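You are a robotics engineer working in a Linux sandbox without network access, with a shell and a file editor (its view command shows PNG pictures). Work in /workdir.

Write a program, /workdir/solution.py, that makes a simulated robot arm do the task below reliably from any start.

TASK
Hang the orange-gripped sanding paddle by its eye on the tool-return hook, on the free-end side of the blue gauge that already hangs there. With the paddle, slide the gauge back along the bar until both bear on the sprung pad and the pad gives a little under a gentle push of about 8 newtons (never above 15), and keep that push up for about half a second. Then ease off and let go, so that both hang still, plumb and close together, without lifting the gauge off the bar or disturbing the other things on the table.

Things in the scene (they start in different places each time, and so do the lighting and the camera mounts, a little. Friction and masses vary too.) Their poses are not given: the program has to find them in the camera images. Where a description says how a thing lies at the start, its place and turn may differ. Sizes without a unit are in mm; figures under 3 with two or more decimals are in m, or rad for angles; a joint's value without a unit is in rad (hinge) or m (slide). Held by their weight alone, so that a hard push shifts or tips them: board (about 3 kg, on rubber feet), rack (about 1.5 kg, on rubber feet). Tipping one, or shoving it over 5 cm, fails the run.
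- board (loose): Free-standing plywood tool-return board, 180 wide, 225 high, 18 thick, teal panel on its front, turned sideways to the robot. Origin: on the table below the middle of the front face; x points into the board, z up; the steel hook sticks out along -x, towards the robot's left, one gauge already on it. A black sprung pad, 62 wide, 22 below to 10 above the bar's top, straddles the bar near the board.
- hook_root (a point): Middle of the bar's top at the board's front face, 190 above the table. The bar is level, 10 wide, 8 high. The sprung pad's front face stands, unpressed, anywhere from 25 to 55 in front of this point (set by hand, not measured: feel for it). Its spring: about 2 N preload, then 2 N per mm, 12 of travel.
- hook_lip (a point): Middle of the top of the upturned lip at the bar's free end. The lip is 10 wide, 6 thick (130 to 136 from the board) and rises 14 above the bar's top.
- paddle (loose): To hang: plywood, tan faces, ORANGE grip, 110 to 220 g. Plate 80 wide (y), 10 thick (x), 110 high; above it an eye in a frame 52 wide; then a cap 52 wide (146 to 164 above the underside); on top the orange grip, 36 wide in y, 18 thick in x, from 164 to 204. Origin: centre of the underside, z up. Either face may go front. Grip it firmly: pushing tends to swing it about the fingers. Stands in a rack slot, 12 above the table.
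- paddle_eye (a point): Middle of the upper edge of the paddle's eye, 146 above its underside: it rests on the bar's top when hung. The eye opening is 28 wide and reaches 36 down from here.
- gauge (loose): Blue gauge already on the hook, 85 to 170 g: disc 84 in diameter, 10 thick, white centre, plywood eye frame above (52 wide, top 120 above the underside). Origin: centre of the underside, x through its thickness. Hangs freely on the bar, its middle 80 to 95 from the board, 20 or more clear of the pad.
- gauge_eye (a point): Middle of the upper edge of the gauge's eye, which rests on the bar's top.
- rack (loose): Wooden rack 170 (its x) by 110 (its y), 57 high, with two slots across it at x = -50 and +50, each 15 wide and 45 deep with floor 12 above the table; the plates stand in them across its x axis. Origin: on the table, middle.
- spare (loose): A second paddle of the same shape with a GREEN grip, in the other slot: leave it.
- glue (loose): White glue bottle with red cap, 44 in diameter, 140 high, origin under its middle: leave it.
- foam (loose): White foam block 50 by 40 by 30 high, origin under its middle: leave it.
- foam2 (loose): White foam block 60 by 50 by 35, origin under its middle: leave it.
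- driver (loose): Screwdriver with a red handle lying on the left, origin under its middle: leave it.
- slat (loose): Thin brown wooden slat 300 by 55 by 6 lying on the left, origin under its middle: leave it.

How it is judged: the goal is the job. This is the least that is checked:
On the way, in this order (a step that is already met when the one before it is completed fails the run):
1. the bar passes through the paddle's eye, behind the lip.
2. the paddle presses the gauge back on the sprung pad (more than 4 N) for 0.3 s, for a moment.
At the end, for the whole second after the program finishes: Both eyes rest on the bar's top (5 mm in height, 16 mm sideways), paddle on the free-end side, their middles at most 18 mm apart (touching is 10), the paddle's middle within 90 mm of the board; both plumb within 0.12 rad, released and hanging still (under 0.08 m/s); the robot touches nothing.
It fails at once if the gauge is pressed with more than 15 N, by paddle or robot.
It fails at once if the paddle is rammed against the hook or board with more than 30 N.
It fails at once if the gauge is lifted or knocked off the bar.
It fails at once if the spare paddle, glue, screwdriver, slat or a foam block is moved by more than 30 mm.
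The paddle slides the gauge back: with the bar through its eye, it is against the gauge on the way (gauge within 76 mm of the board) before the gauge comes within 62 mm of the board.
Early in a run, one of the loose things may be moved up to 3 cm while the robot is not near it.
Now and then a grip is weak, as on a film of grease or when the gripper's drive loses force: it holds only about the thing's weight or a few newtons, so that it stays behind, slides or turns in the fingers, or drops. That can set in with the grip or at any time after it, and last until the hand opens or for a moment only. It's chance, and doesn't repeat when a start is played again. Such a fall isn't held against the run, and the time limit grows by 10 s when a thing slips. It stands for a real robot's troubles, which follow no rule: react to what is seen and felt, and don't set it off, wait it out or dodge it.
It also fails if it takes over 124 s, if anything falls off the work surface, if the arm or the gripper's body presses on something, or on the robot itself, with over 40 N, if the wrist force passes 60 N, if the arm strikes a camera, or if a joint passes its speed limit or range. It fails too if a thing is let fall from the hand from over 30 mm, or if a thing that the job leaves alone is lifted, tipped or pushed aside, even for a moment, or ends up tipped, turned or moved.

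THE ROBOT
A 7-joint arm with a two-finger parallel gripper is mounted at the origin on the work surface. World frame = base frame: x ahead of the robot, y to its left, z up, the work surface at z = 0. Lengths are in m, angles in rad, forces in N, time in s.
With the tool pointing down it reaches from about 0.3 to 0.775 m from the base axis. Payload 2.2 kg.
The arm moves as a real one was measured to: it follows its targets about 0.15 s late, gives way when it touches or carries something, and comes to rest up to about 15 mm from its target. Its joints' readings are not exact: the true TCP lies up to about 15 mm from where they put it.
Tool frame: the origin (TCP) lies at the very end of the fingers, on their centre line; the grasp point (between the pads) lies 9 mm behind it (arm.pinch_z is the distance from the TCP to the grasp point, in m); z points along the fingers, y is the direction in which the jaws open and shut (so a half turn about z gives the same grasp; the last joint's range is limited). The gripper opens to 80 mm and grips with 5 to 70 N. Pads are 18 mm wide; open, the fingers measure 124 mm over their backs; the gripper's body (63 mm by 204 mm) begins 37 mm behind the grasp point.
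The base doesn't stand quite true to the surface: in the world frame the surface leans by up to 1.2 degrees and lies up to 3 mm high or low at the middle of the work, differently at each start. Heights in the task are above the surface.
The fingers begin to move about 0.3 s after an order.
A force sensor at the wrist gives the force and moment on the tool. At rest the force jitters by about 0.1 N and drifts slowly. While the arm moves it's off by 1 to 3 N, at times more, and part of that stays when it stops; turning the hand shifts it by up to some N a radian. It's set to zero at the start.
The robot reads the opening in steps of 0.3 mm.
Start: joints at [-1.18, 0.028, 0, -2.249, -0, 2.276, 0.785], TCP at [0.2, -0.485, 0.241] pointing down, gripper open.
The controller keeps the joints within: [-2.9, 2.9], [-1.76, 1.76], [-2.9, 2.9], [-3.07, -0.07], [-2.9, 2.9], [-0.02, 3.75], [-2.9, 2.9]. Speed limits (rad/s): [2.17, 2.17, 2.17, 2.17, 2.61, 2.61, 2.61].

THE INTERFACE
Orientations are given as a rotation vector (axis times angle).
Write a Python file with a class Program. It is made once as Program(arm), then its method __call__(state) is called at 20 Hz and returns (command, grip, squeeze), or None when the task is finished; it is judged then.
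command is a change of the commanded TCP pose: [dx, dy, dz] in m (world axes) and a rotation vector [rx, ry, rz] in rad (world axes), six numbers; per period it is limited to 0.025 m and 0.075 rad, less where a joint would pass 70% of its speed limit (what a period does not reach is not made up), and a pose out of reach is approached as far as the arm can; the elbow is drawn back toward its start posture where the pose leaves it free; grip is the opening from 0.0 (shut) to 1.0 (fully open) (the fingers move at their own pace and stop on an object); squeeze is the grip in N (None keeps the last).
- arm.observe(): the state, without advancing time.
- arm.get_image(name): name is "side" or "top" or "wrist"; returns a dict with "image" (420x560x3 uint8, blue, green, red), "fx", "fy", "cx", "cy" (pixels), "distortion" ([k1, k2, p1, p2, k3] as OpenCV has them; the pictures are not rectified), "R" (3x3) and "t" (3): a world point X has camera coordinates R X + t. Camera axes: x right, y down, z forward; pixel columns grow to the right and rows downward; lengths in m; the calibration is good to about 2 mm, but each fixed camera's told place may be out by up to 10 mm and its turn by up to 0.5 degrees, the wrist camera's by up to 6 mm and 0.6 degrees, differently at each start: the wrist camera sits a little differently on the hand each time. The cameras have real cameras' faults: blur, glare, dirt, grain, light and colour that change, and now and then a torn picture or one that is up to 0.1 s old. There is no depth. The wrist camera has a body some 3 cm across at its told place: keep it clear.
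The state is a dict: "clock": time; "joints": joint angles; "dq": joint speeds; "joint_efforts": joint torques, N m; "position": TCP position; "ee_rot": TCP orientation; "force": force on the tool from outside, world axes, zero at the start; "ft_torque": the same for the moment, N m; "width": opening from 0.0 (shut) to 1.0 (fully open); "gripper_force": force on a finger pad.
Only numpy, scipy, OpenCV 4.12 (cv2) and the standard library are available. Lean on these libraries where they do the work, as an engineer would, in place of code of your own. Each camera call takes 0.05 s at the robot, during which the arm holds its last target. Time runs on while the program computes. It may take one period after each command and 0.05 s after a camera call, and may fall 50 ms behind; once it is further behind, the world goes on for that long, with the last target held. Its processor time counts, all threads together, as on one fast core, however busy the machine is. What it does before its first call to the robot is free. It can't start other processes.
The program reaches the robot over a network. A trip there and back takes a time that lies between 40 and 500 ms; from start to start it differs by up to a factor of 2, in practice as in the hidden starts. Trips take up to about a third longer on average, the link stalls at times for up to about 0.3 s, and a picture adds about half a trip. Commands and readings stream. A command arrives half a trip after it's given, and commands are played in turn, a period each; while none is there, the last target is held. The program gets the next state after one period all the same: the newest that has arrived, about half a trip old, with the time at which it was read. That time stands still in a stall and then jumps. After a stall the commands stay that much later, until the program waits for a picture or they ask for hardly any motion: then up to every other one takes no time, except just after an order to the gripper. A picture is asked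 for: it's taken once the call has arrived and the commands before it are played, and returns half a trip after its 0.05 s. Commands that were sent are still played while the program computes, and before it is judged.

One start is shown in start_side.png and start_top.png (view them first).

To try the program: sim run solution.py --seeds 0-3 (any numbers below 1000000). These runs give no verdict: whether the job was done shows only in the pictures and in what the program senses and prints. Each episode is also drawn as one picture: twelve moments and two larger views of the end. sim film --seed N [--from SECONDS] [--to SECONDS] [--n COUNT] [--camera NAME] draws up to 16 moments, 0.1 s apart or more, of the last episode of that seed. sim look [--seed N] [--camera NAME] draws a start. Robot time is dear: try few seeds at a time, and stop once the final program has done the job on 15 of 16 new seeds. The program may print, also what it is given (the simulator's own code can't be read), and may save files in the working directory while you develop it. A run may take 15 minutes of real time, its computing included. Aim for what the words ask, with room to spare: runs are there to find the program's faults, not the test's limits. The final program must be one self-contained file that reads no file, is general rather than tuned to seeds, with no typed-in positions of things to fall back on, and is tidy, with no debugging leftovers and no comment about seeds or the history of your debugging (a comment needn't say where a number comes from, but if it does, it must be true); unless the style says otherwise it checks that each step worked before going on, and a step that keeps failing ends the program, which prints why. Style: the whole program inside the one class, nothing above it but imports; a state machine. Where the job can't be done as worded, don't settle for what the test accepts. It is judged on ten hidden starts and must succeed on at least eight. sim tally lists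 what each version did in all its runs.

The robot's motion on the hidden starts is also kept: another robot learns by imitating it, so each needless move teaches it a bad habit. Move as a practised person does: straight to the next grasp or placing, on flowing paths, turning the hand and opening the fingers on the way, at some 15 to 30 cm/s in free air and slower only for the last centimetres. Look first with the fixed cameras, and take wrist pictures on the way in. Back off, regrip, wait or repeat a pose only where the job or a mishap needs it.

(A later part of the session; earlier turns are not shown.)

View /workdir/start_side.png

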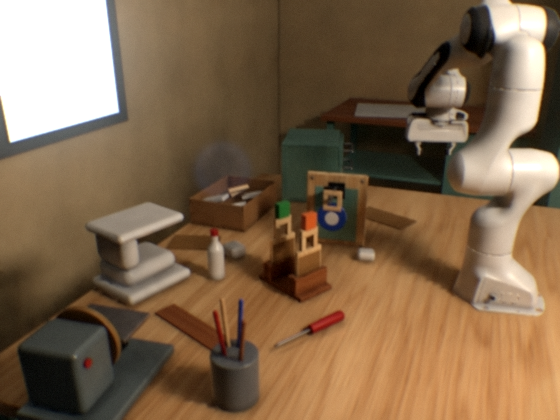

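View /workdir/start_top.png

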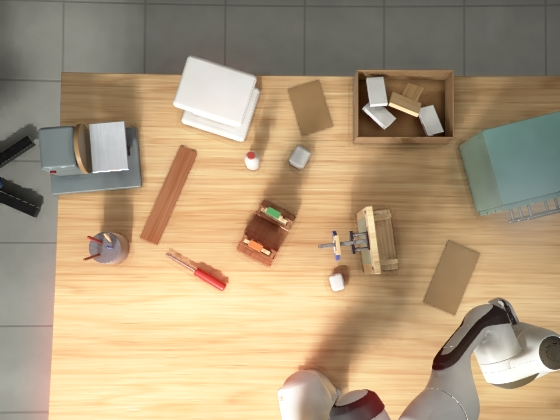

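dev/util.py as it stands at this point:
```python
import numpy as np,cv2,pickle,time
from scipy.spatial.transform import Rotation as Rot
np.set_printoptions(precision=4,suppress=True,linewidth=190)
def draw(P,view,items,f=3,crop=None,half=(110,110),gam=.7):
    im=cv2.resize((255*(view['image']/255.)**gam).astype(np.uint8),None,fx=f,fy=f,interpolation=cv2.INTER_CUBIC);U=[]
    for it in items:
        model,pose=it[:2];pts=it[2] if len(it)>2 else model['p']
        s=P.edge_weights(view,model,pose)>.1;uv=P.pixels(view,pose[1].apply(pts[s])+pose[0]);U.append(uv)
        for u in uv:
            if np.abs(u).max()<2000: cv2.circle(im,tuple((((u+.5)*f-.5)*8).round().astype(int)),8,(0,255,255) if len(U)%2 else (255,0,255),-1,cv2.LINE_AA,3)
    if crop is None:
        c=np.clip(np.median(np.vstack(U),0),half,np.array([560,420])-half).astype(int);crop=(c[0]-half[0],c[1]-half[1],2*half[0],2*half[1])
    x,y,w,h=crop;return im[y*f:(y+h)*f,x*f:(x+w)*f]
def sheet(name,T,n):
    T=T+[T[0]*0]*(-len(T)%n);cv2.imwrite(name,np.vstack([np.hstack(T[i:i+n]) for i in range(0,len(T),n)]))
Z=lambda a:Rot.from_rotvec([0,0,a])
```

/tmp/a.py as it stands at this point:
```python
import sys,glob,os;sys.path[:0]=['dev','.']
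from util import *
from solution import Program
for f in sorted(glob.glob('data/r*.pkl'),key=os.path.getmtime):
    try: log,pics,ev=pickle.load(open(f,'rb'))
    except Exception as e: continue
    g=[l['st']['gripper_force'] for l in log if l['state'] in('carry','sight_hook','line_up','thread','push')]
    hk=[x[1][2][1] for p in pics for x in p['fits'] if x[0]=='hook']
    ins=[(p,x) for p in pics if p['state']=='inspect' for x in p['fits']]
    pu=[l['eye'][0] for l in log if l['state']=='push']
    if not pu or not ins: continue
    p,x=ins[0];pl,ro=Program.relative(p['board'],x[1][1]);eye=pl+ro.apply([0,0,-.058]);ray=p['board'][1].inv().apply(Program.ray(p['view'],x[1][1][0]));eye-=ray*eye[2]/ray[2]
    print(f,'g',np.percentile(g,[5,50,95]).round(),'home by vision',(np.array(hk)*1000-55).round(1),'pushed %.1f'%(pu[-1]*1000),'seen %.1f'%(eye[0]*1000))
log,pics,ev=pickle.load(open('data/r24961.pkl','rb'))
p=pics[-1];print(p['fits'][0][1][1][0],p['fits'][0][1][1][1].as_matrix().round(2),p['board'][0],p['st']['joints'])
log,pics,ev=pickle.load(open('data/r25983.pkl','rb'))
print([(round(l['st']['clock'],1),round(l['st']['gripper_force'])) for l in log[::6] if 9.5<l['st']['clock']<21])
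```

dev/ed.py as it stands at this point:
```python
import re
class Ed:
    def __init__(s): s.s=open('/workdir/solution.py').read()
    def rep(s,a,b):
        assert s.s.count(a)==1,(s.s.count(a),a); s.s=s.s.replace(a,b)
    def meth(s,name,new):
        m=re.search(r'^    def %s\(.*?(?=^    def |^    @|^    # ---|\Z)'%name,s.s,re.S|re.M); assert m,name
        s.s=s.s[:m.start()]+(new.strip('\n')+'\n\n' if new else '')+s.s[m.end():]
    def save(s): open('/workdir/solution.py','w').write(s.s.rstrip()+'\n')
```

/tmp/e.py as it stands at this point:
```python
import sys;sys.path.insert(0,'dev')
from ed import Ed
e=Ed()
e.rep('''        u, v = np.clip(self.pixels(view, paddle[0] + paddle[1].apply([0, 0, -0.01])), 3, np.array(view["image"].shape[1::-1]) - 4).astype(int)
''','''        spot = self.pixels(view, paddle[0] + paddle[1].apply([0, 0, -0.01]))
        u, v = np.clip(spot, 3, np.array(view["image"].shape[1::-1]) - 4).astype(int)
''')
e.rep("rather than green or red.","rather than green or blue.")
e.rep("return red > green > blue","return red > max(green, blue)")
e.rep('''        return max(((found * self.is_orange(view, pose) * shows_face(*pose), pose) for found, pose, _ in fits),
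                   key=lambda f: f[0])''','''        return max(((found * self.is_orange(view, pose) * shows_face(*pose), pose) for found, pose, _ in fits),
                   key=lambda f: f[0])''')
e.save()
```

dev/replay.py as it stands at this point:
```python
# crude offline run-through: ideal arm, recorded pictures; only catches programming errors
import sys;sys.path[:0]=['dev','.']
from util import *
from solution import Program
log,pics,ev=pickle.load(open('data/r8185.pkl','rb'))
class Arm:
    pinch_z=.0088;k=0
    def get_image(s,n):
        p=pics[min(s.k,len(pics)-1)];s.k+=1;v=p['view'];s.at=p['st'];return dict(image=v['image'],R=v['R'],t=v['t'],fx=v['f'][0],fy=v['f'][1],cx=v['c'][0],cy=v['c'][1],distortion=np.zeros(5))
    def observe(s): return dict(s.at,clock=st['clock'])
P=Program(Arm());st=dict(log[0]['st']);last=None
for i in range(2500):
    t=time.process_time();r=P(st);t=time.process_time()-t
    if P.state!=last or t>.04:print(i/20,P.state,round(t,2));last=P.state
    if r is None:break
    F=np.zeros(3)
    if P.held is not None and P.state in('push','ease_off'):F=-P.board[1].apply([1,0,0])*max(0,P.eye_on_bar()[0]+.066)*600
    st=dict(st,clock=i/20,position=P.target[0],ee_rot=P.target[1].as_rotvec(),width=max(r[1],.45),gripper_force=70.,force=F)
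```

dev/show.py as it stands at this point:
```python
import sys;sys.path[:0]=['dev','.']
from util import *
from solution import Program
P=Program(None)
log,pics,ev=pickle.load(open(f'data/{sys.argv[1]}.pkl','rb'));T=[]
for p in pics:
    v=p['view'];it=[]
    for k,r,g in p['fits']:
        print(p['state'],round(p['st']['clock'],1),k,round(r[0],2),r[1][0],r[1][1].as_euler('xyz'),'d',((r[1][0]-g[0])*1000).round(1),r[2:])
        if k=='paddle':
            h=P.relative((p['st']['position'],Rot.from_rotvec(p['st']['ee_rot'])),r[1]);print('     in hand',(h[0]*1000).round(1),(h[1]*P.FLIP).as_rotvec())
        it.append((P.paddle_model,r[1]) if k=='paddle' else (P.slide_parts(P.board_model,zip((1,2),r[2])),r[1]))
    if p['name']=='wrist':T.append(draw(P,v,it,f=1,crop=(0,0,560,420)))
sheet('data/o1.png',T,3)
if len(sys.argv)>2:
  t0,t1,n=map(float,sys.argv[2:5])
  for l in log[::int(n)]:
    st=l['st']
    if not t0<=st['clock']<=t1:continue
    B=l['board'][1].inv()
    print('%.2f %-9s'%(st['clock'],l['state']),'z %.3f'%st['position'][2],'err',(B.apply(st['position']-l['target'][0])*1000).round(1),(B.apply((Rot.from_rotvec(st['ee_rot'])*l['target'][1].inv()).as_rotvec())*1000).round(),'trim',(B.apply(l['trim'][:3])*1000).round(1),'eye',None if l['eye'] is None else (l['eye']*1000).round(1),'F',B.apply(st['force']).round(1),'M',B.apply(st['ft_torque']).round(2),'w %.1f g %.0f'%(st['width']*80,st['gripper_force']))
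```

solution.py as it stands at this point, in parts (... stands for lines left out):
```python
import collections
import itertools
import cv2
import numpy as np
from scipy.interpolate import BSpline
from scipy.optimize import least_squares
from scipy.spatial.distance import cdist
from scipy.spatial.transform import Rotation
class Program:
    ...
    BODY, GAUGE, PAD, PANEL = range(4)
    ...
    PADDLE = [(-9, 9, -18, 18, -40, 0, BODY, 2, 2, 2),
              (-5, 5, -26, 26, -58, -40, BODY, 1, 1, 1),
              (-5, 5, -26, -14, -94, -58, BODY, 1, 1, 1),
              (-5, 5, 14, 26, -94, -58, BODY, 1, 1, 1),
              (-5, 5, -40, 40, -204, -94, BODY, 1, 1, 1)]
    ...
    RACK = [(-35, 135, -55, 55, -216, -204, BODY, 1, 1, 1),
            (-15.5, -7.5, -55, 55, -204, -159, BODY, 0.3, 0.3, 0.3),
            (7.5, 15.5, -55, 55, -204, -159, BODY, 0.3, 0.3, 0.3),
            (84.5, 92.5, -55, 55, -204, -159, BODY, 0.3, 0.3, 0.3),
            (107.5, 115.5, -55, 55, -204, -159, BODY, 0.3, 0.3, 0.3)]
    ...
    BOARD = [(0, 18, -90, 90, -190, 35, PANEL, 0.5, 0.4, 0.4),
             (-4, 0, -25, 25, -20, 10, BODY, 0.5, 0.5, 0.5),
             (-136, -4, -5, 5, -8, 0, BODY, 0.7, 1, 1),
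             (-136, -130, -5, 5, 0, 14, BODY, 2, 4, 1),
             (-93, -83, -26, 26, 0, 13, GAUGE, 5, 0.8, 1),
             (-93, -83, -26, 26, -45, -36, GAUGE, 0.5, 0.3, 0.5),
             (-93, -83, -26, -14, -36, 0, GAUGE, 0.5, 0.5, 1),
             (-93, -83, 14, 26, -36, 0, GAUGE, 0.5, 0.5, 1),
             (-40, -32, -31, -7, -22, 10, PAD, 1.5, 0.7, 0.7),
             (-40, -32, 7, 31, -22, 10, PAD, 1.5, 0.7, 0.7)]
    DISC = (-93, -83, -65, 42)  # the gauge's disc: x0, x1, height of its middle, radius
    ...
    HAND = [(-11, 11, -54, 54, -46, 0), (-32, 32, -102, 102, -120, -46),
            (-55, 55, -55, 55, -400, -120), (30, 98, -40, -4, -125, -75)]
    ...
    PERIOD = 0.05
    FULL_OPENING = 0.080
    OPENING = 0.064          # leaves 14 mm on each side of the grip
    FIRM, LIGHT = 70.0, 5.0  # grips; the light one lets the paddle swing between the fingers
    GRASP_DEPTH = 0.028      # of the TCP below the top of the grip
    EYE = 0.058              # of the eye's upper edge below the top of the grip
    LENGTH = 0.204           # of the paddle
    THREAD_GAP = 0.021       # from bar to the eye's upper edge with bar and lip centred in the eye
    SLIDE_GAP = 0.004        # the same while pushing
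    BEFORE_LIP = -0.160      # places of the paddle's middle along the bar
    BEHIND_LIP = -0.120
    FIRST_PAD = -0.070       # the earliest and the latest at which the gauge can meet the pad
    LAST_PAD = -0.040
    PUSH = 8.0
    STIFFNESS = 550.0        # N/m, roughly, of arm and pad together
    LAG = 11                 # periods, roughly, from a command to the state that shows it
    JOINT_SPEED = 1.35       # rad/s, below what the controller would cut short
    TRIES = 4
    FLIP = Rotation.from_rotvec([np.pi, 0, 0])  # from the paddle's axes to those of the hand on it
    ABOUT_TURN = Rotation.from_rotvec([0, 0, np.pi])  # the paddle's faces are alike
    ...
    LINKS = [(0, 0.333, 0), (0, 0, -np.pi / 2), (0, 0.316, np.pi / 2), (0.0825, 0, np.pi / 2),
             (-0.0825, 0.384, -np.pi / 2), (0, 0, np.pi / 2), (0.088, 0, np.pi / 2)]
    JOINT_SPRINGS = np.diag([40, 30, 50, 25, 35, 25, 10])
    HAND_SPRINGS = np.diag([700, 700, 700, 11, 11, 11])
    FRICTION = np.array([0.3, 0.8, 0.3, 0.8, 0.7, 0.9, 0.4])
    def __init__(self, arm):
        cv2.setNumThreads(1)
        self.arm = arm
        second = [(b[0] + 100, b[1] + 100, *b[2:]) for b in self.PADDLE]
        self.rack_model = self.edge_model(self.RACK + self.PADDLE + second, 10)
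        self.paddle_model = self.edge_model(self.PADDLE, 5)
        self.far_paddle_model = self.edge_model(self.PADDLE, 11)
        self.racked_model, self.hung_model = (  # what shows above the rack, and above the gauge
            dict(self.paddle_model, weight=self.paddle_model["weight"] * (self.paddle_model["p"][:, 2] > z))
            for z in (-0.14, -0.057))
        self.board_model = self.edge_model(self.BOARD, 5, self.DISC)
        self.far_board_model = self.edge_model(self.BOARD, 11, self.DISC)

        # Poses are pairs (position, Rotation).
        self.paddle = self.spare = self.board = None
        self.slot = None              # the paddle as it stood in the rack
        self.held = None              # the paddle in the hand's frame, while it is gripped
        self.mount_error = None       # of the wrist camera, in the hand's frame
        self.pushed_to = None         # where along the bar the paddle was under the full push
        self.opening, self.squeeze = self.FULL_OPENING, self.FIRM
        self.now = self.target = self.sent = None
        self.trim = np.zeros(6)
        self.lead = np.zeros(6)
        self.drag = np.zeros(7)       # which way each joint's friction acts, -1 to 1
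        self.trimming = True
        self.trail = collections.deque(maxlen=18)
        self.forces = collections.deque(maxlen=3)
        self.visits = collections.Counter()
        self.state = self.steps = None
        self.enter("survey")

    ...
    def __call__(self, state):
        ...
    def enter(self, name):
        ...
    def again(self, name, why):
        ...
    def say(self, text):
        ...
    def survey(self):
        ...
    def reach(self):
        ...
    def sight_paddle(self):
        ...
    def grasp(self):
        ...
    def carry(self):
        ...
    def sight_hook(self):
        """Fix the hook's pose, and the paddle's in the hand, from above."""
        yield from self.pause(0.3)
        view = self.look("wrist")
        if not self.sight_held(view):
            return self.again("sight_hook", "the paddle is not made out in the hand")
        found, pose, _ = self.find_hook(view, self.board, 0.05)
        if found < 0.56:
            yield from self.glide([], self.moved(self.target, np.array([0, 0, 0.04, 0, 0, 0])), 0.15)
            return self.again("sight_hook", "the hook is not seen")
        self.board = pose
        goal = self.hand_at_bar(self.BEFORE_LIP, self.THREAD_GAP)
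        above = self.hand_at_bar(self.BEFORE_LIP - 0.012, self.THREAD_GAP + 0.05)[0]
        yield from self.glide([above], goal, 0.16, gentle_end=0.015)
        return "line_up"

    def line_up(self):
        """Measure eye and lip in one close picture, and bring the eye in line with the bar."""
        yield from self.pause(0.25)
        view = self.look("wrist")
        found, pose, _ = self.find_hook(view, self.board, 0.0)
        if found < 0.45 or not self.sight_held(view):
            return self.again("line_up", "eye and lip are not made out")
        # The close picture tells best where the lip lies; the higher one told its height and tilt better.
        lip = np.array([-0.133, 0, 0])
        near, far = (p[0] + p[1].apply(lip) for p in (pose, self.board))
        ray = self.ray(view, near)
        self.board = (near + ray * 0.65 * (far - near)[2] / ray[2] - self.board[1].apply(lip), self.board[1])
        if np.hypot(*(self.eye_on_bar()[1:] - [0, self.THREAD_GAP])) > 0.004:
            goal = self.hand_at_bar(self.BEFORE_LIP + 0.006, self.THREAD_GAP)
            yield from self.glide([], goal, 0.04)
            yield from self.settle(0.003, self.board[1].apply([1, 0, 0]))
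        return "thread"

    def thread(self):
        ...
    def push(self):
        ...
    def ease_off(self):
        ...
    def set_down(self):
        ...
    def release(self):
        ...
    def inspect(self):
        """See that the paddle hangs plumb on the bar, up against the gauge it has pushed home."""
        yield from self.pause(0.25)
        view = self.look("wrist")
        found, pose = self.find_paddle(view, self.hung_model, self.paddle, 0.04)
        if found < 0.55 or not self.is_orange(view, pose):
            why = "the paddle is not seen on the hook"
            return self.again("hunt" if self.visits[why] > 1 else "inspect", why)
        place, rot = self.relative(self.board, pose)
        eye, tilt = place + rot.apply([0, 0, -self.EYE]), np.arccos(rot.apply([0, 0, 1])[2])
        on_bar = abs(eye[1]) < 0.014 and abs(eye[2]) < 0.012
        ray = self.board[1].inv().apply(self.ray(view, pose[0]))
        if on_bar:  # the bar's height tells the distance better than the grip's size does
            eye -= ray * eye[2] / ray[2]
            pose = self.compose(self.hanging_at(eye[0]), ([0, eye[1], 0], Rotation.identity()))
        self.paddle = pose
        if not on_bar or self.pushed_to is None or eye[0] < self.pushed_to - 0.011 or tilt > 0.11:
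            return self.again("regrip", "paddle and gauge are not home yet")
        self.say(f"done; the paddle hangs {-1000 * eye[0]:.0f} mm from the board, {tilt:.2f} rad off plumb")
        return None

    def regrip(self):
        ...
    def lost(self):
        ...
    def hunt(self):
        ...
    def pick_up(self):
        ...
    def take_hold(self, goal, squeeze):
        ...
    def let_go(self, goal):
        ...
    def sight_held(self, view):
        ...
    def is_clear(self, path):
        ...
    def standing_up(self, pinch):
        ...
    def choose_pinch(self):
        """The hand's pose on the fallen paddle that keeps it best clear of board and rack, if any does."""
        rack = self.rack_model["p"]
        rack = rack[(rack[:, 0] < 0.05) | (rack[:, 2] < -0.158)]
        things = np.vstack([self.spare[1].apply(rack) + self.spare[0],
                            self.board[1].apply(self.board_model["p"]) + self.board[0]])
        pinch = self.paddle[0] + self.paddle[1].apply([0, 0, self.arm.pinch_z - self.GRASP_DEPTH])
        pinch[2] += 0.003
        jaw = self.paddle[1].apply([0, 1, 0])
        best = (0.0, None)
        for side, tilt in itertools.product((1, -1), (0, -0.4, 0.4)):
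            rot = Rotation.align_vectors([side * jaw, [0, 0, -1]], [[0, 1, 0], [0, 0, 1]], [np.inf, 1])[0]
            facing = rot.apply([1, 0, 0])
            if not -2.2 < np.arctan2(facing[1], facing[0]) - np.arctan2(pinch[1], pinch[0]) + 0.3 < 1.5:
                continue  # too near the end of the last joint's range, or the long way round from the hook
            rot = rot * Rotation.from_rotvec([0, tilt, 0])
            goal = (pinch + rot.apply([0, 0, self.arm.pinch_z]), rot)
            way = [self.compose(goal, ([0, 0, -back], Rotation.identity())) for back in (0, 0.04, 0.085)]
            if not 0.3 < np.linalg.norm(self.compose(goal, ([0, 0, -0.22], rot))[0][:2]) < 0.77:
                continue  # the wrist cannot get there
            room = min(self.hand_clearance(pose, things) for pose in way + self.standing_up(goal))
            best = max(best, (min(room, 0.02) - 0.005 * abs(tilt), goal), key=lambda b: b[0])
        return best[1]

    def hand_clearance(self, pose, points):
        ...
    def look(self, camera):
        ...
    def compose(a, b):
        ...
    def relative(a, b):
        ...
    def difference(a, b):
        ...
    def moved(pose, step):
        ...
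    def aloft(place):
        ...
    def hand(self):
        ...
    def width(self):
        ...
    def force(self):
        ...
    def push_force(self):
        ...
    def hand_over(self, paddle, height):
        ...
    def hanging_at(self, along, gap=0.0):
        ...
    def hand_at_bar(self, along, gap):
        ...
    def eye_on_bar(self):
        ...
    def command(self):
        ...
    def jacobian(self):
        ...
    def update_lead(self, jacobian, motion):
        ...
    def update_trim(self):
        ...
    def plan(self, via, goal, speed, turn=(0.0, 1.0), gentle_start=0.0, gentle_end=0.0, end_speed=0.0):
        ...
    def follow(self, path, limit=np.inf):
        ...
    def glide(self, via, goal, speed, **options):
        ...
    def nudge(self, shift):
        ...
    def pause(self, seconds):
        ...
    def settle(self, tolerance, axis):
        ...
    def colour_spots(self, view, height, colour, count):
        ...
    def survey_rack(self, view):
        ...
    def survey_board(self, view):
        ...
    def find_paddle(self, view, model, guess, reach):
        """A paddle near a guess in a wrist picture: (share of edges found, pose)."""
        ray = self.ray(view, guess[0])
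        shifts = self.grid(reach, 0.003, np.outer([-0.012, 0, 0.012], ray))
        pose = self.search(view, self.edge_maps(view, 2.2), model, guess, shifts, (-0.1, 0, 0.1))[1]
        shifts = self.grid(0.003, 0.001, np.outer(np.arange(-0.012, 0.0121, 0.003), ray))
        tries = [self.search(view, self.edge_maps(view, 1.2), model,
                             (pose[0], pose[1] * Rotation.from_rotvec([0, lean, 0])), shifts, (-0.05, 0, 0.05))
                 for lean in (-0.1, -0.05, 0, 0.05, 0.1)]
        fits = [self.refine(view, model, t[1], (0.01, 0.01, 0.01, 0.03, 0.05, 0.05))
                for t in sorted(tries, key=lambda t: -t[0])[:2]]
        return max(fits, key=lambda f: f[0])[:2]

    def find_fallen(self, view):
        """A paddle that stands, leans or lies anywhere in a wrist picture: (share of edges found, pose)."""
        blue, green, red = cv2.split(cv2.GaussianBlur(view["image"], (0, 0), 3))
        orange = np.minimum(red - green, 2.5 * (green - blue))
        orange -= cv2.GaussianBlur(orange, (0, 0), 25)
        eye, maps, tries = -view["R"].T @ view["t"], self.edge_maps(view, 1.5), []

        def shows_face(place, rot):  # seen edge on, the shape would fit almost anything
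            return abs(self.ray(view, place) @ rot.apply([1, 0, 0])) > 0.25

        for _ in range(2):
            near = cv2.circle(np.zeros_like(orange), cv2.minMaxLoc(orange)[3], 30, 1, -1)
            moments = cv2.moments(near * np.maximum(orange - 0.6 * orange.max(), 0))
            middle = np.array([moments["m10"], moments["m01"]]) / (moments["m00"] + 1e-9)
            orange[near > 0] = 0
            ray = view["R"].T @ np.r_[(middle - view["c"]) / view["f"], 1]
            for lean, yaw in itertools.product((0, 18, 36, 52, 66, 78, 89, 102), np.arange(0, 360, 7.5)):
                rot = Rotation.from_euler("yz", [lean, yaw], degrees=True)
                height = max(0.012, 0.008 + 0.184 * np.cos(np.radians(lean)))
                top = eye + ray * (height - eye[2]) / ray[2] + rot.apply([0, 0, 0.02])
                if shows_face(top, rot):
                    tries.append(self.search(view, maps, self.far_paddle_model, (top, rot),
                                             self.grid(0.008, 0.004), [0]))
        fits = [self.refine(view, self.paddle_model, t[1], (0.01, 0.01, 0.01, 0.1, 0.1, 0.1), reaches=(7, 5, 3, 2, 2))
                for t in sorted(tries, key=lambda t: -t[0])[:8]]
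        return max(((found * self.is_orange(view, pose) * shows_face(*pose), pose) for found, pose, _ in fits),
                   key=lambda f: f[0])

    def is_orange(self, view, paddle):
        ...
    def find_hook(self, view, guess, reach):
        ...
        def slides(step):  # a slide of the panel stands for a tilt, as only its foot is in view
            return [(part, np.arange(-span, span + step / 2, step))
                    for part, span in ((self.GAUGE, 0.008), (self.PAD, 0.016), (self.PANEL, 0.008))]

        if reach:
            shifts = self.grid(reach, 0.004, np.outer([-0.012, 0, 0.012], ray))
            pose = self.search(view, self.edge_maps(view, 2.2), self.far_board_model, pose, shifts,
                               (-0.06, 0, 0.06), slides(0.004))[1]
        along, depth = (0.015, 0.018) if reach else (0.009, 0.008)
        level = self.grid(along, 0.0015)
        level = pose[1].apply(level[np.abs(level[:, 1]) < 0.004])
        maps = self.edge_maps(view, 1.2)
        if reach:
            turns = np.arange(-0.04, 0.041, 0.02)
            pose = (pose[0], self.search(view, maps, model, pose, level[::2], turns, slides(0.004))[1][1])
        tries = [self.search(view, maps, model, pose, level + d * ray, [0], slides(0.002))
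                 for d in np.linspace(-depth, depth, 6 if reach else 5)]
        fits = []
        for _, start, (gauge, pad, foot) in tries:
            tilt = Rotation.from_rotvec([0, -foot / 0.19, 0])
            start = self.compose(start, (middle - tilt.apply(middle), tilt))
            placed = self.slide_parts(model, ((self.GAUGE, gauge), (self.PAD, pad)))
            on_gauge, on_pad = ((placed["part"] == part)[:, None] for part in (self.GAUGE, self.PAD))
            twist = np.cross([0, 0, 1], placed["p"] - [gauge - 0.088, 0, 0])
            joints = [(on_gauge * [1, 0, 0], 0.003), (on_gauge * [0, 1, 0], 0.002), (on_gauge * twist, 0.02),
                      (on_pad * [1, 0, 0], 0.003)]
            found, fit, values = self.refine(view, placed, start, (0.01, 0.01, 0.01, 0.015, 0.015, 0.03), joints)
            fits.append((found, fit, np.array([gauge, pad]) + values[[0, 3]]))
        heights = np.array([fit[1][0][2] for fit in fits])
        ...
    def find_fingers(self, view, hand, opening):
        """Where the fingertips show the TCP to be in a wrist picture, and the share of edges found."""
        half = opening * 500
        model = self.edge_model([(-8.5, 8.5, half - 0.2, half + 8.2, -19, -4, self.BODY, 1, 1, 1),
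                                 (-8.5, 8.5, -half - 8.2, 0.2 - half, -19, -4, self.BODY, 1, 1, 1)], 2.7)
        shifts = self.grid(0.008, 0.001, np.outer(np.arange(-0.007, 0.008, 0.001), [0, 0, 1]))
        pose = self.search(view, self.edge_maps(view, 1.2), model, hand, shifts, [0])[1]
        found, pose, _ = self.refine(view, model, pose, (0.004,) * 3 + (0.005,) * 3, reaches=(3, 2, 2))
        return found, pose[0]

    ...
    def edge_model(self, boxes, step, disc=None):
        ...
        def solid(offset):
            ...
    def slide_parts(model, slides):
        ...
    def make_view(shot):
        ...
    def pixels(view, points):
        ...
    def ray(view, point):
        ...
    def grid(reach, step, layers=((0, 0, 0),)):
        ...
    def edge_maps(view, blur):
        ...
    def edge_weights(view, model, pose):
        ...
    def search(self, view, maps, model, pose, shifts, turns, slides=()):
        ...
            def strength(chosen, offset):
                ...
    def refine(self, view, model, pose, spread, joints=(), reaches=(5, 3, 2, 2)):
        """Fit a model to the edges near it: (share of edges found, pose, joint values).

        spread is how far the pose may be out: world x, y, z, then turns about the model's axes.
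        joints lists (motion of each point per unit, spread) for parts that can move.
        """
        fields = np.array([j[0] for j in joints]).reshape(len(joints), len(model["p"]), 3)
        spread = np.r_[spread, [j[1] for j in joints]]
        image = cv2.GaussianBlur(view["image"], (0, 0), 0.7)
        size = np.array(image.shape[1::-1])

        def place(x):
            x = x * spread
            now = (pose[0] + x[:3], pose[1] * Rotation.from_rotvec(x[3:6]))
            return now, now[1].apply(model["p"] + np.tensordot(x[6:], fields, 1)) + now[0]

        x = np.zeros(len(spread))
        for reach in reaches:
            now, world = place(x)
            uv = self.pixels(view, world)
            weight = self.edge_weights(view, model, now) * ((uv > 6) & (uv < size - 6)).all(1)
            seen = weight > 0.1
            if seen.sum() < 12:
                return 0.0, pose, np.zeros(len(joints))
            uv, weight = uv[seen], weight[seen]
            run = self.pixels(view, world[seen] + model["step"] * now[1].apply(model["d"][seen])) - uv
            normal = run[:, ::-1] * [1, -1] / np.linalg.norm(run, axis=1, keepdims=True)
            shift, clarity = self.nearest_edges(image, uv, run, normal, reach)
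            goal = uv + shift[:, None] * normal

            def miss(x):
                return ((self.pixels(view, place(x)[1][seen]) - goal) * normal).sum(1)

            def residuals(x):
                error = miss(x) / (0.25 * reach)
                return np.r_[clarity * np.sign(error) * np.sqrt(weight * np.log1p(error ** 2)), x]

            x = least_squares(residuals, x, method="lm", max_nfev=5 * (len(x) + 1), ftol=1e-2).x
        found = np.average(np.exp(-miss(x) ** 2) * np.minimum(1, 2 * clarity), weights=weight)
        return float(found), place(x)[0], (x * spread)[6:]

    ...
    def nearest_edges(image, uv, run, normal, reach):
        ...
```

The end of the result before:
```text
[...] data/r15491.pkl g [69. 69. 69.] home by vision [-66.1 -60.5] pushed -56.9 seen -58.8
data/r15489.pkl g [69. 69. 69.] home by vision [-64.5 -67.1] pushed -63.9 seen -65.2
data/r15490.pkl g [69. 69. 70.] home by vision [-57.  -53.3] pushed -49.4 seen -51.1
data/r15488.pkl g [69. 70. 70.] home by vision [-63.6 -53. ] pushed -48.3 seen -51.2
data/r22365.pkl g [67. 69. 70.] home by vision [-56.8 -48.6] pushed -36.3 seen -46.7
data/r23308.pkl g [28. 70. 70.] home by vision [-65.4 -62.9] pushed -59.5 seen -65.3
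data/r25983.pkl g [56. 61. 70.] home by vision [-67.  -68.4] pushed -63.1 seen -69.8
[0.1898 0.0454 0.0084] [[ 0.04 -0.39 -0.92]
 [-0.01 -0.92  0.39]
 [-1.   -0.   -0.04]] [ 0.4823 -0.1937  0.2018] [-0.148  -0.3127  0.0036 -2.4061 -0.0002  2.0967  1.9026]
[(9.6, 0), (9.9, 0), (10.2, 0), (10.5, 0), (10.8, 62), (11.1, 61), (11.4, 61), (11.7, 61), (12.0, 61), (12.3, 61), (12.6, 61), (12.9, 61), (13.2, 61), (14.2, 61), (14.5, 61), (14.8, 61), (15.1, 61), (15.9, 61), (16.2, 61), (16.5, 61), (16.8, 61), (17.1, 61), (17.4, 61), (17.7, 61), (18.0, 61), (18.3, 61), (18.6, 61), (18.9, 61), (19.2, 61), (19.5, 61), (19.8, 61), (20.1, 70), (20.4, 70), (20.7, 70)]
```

```bash
cd /workdir && cat > /tmp/a.py <<'E'
import sys,glob,os;sys.path[:0]=['dev','.']
from util import *
for f in sorted(glob.glob('data/r*.pkl'),key=os.path.getmtime):
    log,pics,ev=pickle.load(open(f,'rb'))
    print(f,[(p['state'][:7],x[0][0],round(x[1][0],2)) for p in pics for x in p['fits']])
E
python3 /tmp/a.py; awk 'length>120{print FILENAME": "FNR": "length}' solution.py; python3 -m pyflakes solution.py 2>&1|head
```

```text
data/r7414.pkl [('sight_p', 'p', 0.81), ('sight_h', 'p', 0.71), ('sight_h', 'h', 0.79), ('line_up', 'h', 0.66), ('line_up', 'p', 0.5), ('release', 'p', 0.64)]
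data/r8185.pkl [('sight_p', 'p', 0.77), ('sight_h', 'p', 1.0), ('sight_h', 'h', 0.77), ('line_up', 'h', 0.66), ('line_up', 'p', 1.0), ('inspect', 'p', 0.64)]
data/r8183.pkl [('sight_p', 'p', 0.83), ('sight_h', 'p', 1.0), ('sight_h', 'h', 0.67), ('line_up', 'h', 0.61), ('line_up', 'p', 1.0), ('inspect', 'p', 0.62)]
data/r8184.pkl [('sight_p', 'p', 0.85), ('sight_h', 'p', 1.0), ('sight_h', 'h', 0.67), ('line_up', 'h', 0.57), ('line_up', 'p', 1.0), ('inspect', 'p', 0.63)]
data/r8186.pkl [('sight_p', 'p', 0.83), ('sight_h', 'p', 1.0), ('sight_h', 'h', 0.68), ('line_up', 'h', 0.69), ('line_up', 'p', 1.0), ('inspect', 'p', 0.65)]
data/r11709.pkl []
data/r11718.pkl []
data/r11716.pkl []
data/r11711.pkl []
data/r12121.pkl []
data/r12151.pkl []
data/r15491.pkl [('sight_p', 'p', 0.8), ('sight_h', 'p', 1.0), ('sight_h', 'h', 0.88), ('line_up', 'h', 0.73), ('line_up', 'p', 1.0), ('inspect', 'p', 0.82)]
data/r15489.pkl [('sight_p', 'p', 0.88), ('sight_h', 'p', 1.0), ('sight_h', 'h', 0.71), ('line_up', 'h', 0.73), ('line_up', 'p', 1.0), ('inspect', 'p', 0.83)]
data/r15490.pkl [('sight_p', 'p', 0.87), ('sight_h', 'p', 1.0), ('sight_h', 'h', 0.79), ('line_up', 'h', 0.76), ('line_up', 'p', 1.0), ('inspect', 'p', 0.83)]
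data/r15488.pkl [('sight_p', 'p', 0.87), ('sight_h', 'p', 1.0), ('sight_h', 'h', 0.79), ('line_up', 'h', 0.82), ('line_up', 'p', 1.0), ('inspect', 'p', 0.85)]
data/r18911.pkl [('sight_p', 'p', 0.79), ('sight_h', 'p', 0.0), ('hunt', 'p', 0.54), ('pick_up', 'p', 0.49), ('hunt', 'p', 0.79), ('pick_up', 'p', 0.7), ('hunt', 'p', 0.73), ('pick_up', 'p', 0.68), ('hunt', 'p', 0.78), ('pick_up', 'p', 0.7)]
data/r18909.pkl [('sight_p', 'p', 0.74), ('sight_h', 'p', 0.0), ('hunt', 'p', 0.84), ('pick_up', 'p', 0.68), ('hunt', 'p', 0.84), ('pick_up', 'p', 0.79), ('hunt', 'p', 0.9), ('pick_up', 'p', 0.8), ('hunt', 'p', 0.9), ('pick_up', 'p', 0.79)]
data/r21413.pkl [('sight_p', 'p', 0.89), ('sight_h', 'p', 1.0), ('sight_h', 'h', 0.81), ('line_up', 'h', 0.7), ('line_up', 'p', 1.0), ('hunt', 'p', 0.61), ('pick_up', 'p', 0.38), ('hunt', 'p', 0.68)]
data/r22365.pkl [('sight_p', 'p', 0.83), ('sight_h', 'p', 1.0), ('sight_h', 'h', 0.81), ('line_up', 'h', 0.73), ('line_up', 'p', 1.0), ('inspect', 'p', 0.8)]
data/r23308.pkl [('sight_p', 'p', 0.74), ('sight_h', 'p', 0.0), ('hunt', 'p', np.float64(0.81)), ('pick_up', 'p', 0.74), ('sight_h', 'p', 1.0), ('sight_h', 'h', 0.87), ('line_up', 'h', 0.77), ('line_up', 'p', 1.0), ('inspect', 'p', 0.88)]
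data/r24961.pkl [('sight_p', 'p', 0.88), ('sight_h', 'p', 1.0), ('sight_h', 'h', 0.84), ('line_up', 'h', 0.74), ('line_up', 'p', 1.0), ('inspect', 'p', 0.48), ('inspect', 'p', 0.53), ('inspect', 'p', 0.52), ('hunt', 'p', np.float64(0.89))]
data/r25983.pkl [('sight_p', 'p', 0.8), ('sight_p', 'p', 0.88), ('sight_h', 'p', 1.0), ('sight_h', 'h', 0.78), ('line_up', 'h', 0.79), ('line_up', 'p', 1.0), ('inspect', 'p', 0.82), ('inspect', 'p', 0.85)]
```

```bash
cd /workdir && cat > /tmp/e.py <<'E'
import sys;sys.path.insert(0,'dev')
from ed import Ed
e=Ed()
e.rep("found, pose, _ = self.find_hook(view, self.board, 0.05)","found, pose = self.find_hook(view, self.board, 0.05)")
e.rep("found, pose, _ = self.find_hook(view, self.board, 0.0)","found, pose = self.find_hook(view, self.board, 0.0)")
e.rep('''            found, fit, values = self.refine(view, placed, start, (0.01, 0.01, 0.01, 0.015, 0.015, 0.03), joints)
            fits.append((found, fit, np.array([gauge, pad]) + values[[0, 3]]))
''','''            fits.append(self.refine(view, placed, start, (0.01, 0.01, 0.01, 0.015, 0.015, 0.03), joints))
''')
e.rep("(share of edges found, pose, joint values).","(share of edges found, pose).")
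e.rep("return 0.0, pose, np.zeros(len(joints))","return 0.0, pose")
e.rep("return float(found), place(x)[0], (x * spread)[6:]","return float(found), place(x)[0]")
e.rep("return max(fits, key=lambda f: f[0])[:2]","return max(fits, key=lambda f: f[0])")
e.rep("for found, pose, _ in fits),","for found, pose in fits),")
e.rep("found, pose, _ = self.refine(view, model, pose, (0.004,)","found, pose = self.refine(view, model, pose, (0.004,)")
e.rep('''        if found < 0.55 or not self.is_orange(view, pose):
            why = "the paddle is not seen on the hook"''','''        if found < 0.6 or not self.is_orange(view, pose):
            why = "the paddle is not seen on the hook"''')
e.rep("See that the paddle hangs plumb on the bar, up against the gauge it has pushed home.","See that the paddle hangs plumb on the bar, where it pushed the gauge home.")
e.rep("if not 0.3 < np.linalg.norm(self.compose(goal,","if not 0.28 < np.linalg.norm(self.compose(goal,")
e.rep('''        self.opening, self.squeeze = self.FULL_OPENING, self.FIRM
''','''        self.rest_force = None        # the wrist's reading before a contact
        self.opening, self.squeeze = self.FULL_OPENING, self.FIRM
''')
e.rep('''        self.now = self.target = self.sent = None
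        self.trim = np.zeros(6)
        self.lead = np.zeros(6)
''','''        self.now = None               # the newest state
        self.target = None            # where the hand should be
        self.sent = None              # where it has been told to go: the target plus lead and trim
        self.lead, self.trim = np.zeros(6), np.zeros(6)
''')
e.save()
E
python3 /tmp/e.py; grep -n "refine(" solution.py; sed -i 's/zip((1,2),r\[2\])/zip((1,2),r[2] if len(r)>2 else (0,0))/' dev/show.py; OMP_NUM_THREADS=1 python3 dev/replay.py | tail -4 && sim run solution.py --seeds 100-103
```

```text
430:        best = self.refine(view, model, self.compose(hand, self.held), spread)
440:            fits = [self.refine(view, model, t[1], spread) for t in sorted(tries, key=lambda t: -t[0])[:3]]
723:        fits = [self.refine(view, model, t[1], (0.01, 0.01, 0.01, 0.03, 0.05, 0.05))
750:        fits = [self.refine(view, self.paddle_model, t[1], (0.01, 0.01, 0.01, 0.1, 0.1, 0.1), reaches=(7, 5, 3, 2, 2))
797:            fits.append(self.refine(view, placed, start, (0.01, 0.01, 0.01, 0.015, 0.015, 0.03), joints))
808:        found, pose = self.refine(view, model, pose, (0.004,) * 3 + (0.005,) * 3, reaches=(3, 2, 2))
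952:    def refine(self, view, model, pose, spread, joints=(), reaches=(5, 3, 2, 2)):
34.45 release 0.0
35.3 inspect 0.0
Giving up: paddle and gauge are not home yet, 4 times.
35.55 None 0.08
seed 100: ran (24.51 s, 1.09 s of it while the program computed)
  peaks (forces smoothed over 0.04 s; joint_speed as a share of its limit): {'wrist_N': 7.94, 'joint_speed': 0.37}
  printed:
    18.6 s: pushed with 7.6 N.
    23.0 s: done; the paddle hangs 59 mm from the board, 0.01 rad off plumb.
seed 101: ran (21.45 s, 0.92 s of it while the program computed)
  peaks (forces smoothed over 0.04 s; joint_speed as a share of its limit): {'wrist_N': 7.88, 'joint_speed': 0.37}
  printed:
    16.6 s: pushed with 7.6 N.
    20.0 s: done; the paddle hangs 68 mm from the board, 0.02 rad off plumb.
seed 102: ran (21.69 s, 0.86 s of it while the program computed)
  peaks (forces smoothed over 0.04 s; joint_speed as a share of its limit): {'wrist_N': 8.05, 'joint_speed': 0.42}
  printed:
    16.3 s: pushed with 7.7 N.
    20.2 s: done; the paddle hangs 69 mm from the board, 0.02 rad off plumb.
seed 103: ran (26.56 s, 0.88 s of it while the program computed)
  peaks (forces smoothed over 0.04 s; joint_speed as a share of its limit): {'wrist_N': 9.37, 'joint_speed': 0.27}
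  printed:
    7.7 s: the paddle slipped out of the fingers.
    21.3 s: pushed with 7.8 N.
    25.0 s: done; the paddle hangs 66 mm from the board, 0.02 rad off plumb.
seed 100 drawn, picture: /workdir/pics/film_30_100.png
seed 101 drawn, picture: /workdir/pics/film_30_101.png
seed 102 drawn, picture: /workdir/pics/film_30_102.png
seed 103 drawn, picture: /workdir/pics/film_30_103.png
4 run
```

```bash
cd /workdir && cat > dev/ends.py <<'E'
import sys,cv2,numpy as np
T=[]
for f in sys.argv[1:]:
    im=cv2.imread(f);w=im[675:1125,0:600][0:400,100:550];s=cv2.resize(im[450:675,900:1200][30:190,80:240],(400,400),interpolation=cv2.INTER_CUBIC);t=cv2.resize(im[675:1125,600:1200][40:360,120:480],(450,400))
    r=np.hstack([w,s,t]);cv2.putText(r,f.split('_')[-1][:-4],(5,25),0,.8,(0,255,255),2);T.append(r)
cv2.imwrite('data/ends.png',np.vstack(T))
E
python3 dev/ends.py pics/film_30_10[0-3].png; sim tally | tail -2
```

View /workdir/data/ends.png

View /workdir/pics/film_30_103.png

```text
version 12, dev/dbg.py: 1 runs, on seeds 21; peak wrist force 8 N, highest fall 2 mm, largest shift of a thing to be left alone 0 mm
version 13, solution.py as it stands: 4 runs, on seeds 100-103; peak wrist force 9 N, highest fall 0 mm, largest shift of a thing to be left alone 0 mm
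```

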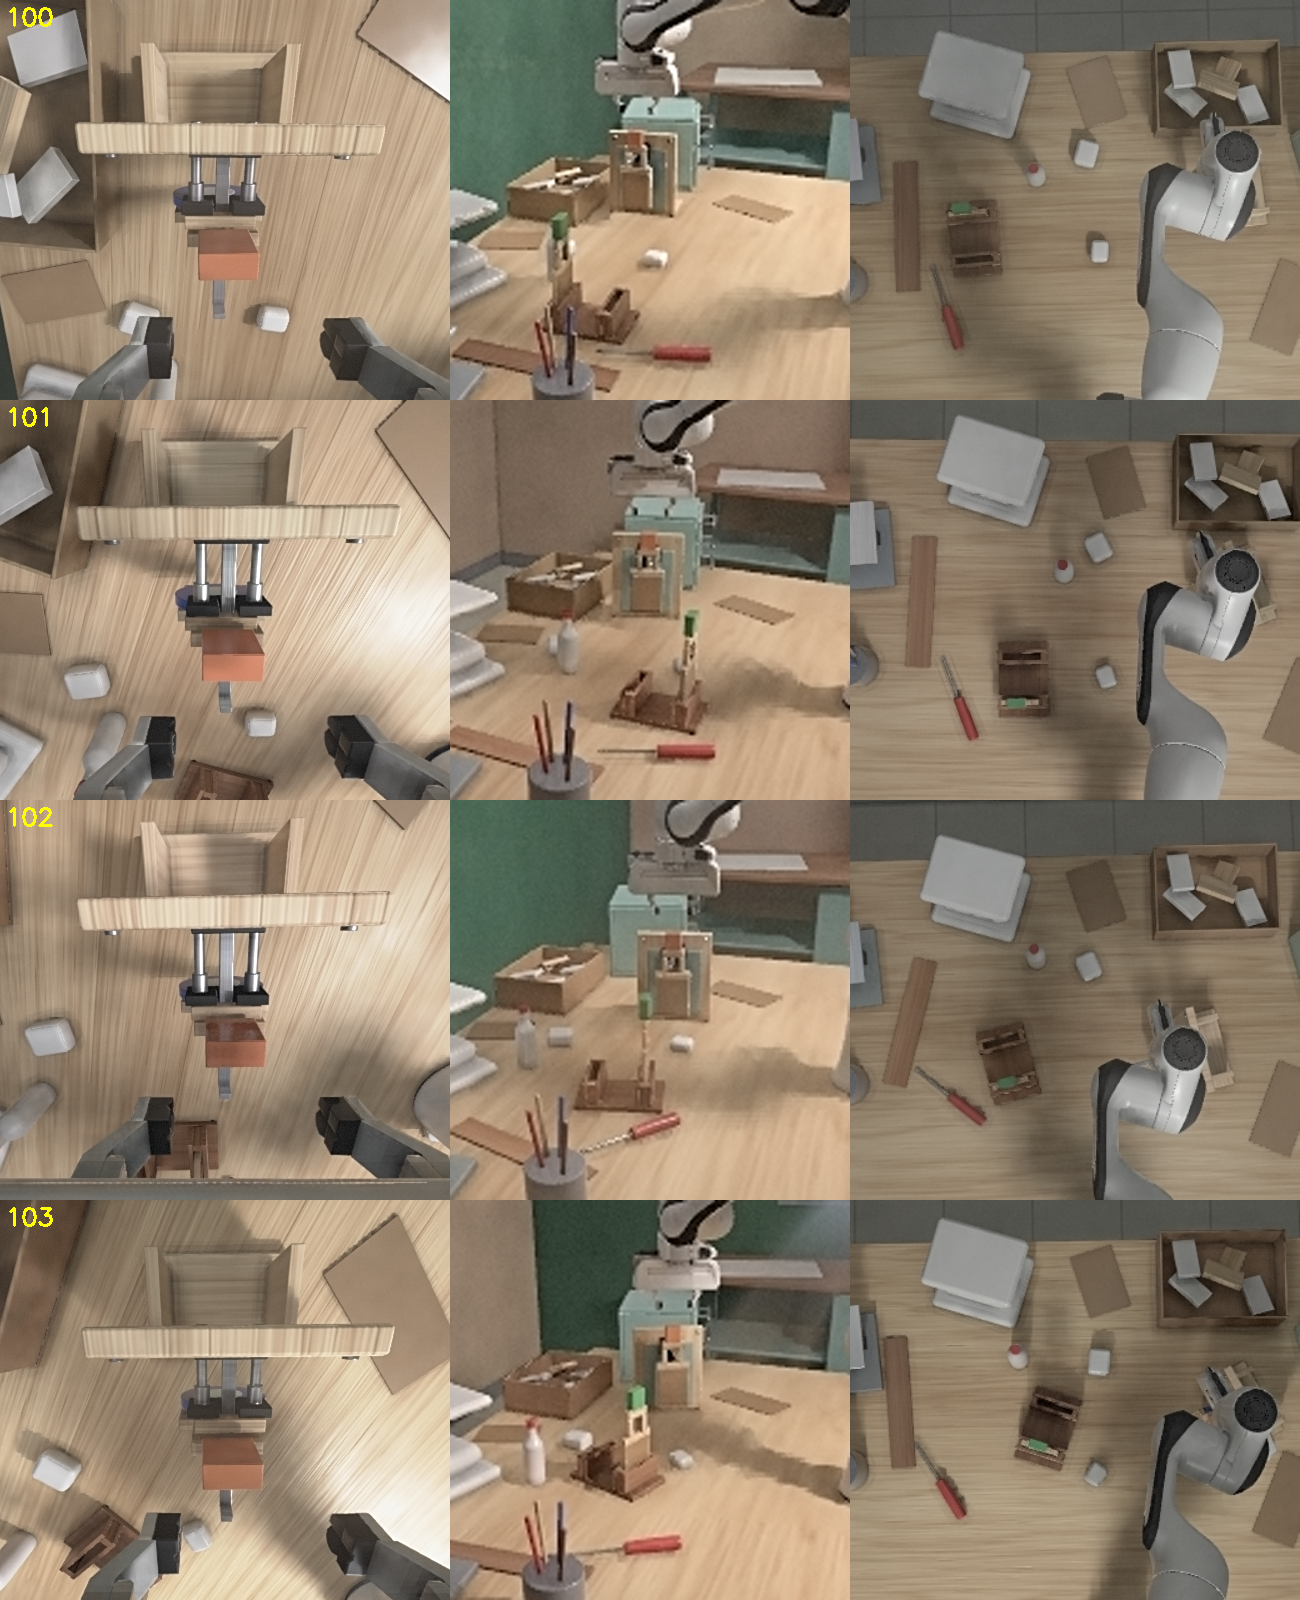

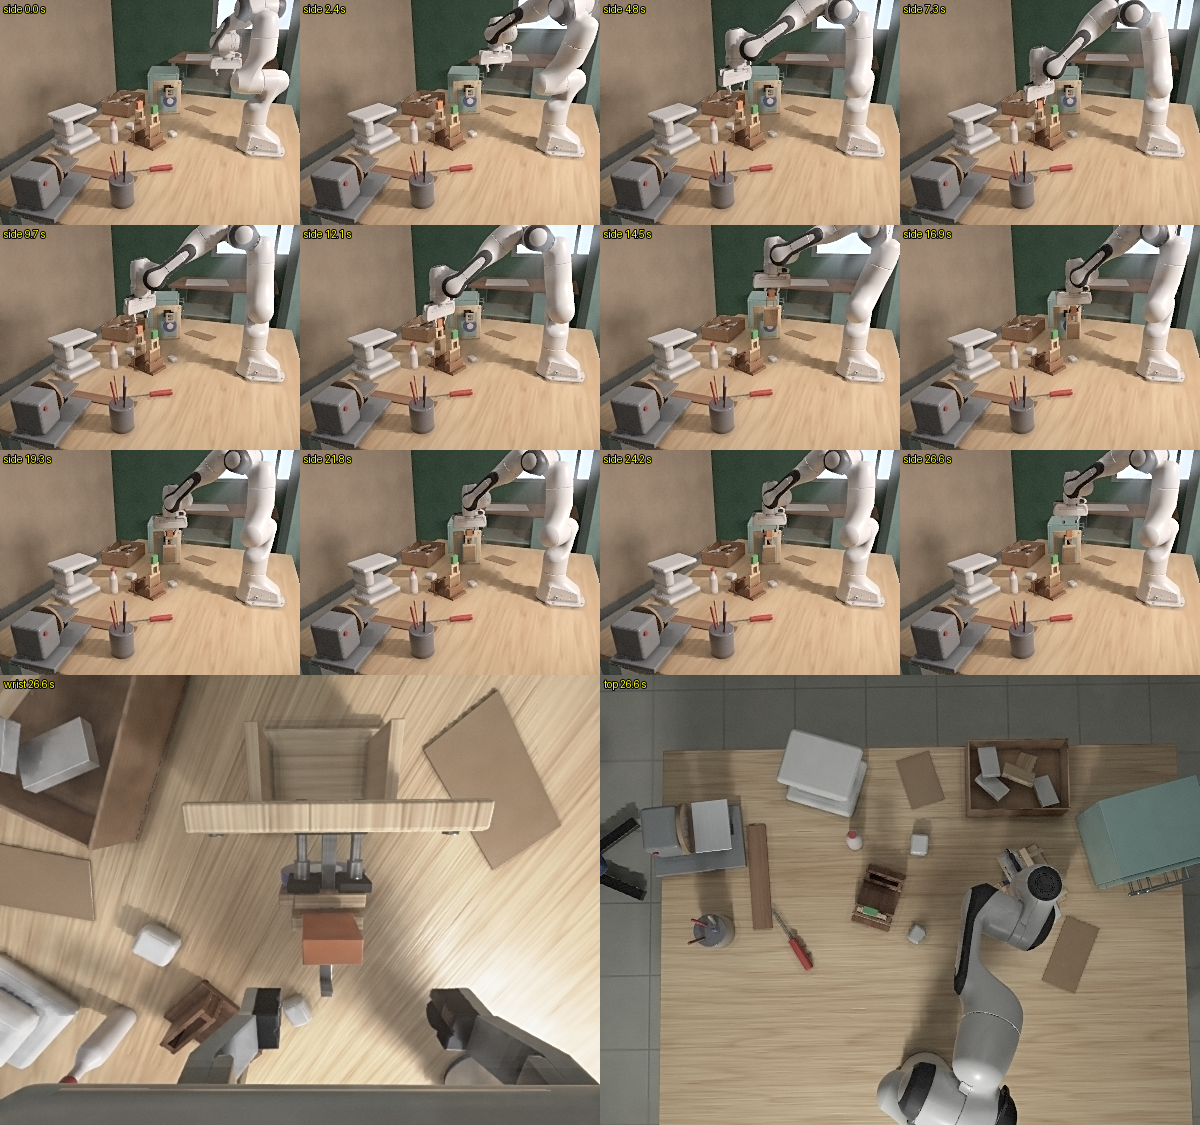

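```bash
cd /workdir && cat > dev/zoom.py <<'E'
import sys,cv2,numpy as np
T=[]
for f in sys.argv[1:]:
    im=cv2.imread(f);r=cv2.resize(im[810:1010,250:410],None,fx=2.6,fy=2.6,interpolation=cv2.INTER_CUBIC);cv2.putText(r,f.split('_')[-1][:-4],(5,25),0,.8,(0,255,255),2);T.append(r)
while len(T)%4:T.append(T[0]*0)
cv2.imwrite('data/zoom.png',np.vstack([np.hstack(T[i:i+4]) for i in range(0,len(T),4)]))
E
python3 dev/zoom.py pics/film_30_10[0-3].png; sim film --seed 103 --from 20 --to 26.5 --n 12 --camera wrist
```

View /workdir/data/zoom.png

```text
picture: /workdir/pics/part_2_103.png
```

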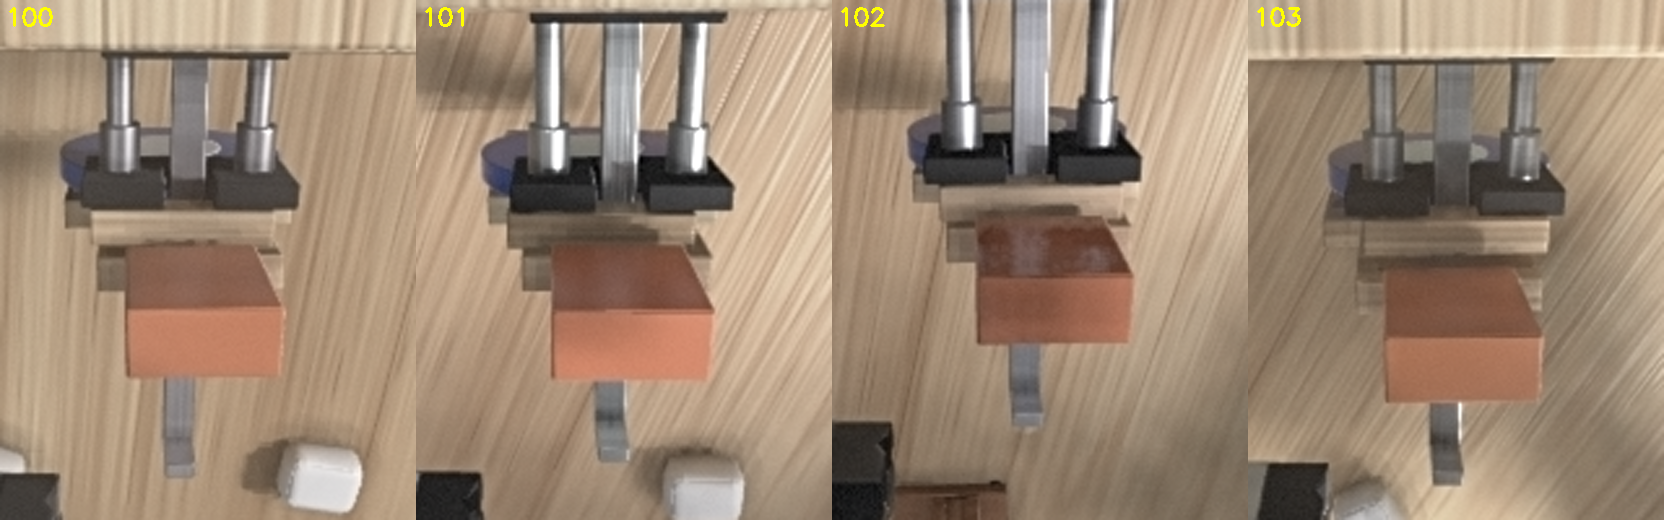

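```bash
cd /workdir && cat > /tmp/a.py <<'E'
import sys,glob,os;sys.path[:0]=['dev','.']
from util import *
for f in sorted(glob.glob('data/r*.pkl'),key=os.path.getmtime):
    log,pics,ev=pickle.load(open(f,'rb'))
    idx=[i for i in range(1,len(log)) if log[i]['state']=='ease_off' and log[i-1]['state']=='push']
    for i in idx:
        j=next(k for k in range(i,len(log)) if log[k]['state']=='release');ax=log[i]['board'][1].apply([1,0,0])
        F=lambda l:(l['rest']-l['st']['force'])@ax
        X=[l['st']['position']@ax for l in log[i:j]]
        lag=next((k-i for k in range(i,j) if F(log[k])<F(log[i])-1),None)
        print(f,'F0 %.1f Fmax %.1f cmd %.1f hand %.1f Fend %.1f lag'%(F(log[i]),max(F(l) for l in log[i:j]),(log[i-1]['target'][0]-log[j-1]['target'][0])@ax*1000,(max(X)-X[-1])*1000,np.mean([F(l) for l in log[j-5:j-1]])),lag,'r %.2f'%np.linalg.norm(log[i]['st']['position'][:2]))
E
python3 /tmp/a.py
```

```text
data/r7414.pkl F0 7.2 Fmax 7.6 cmd 13.1 hand 4.1 Fend 0.4 lag 11 r 0.57
data/r8185.pkl F0 7.5 Fmax 7.6 cmd 13.8 hand 4.3 Fend 0.3 lag 12 r 0.57
data/r8183.pkl F0 7.2 Fmax 7.6 cmd 13.8 hand 4.1 Fend 0.6 lag 11 r 0.53
data/r8184.pkl F0 7.3 Fmax 7.5 cmd 12.9 hand 4.1 Fend 0.5 lag 9 r 0.61
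data/r8186.pkl F0 7.4 Fmax 7.6 cmd 15.6 hand 4.3 Fend 1.5 lag 12 r 0.65
data/r15491.pkl F0 8.0 Fmax 8.0 cmd 12.7 hand 4.4 Fend 1.3 lag 9 r 0.51
data/r15489.pkl F0 7.8 Fmax 8.0 cmd 13.2 hand 4.4 Fend 1.6 lag 11 r 0.62
data/r15490.pkl F0 7.8 Fmax 7.9 cmd 13.8 hand 3.9 Fend 2.3 lag 10 r 0.60
data/r15488.pkl F0 7.7 Fmax 7.9 cmd 11.5 hand 3.7 Fend 2.7 lag 8 r 0.61
data/r22365.pkl F0 7.5 Fmax 8.4 cmd 14.2 hand 4.7 Fend 1.1 lag 9 r 0.46
data/r23308.pkl F0 7.9 Fmax 8.0 cmd 16.5 hand 5.6 Fend -0.2 lag 11 r 0.57
data/r25983.pkl F0 7.5 Fmax 7.6 cmd 13.5 hand 4.5 Fend 0.7 lag 9 r 0.63
data/r25983.pkl F0 7.6 Fmax 7.9 cmd 14.1 hand 4.4 Fend 0.2 lag 9 r 0.63
```

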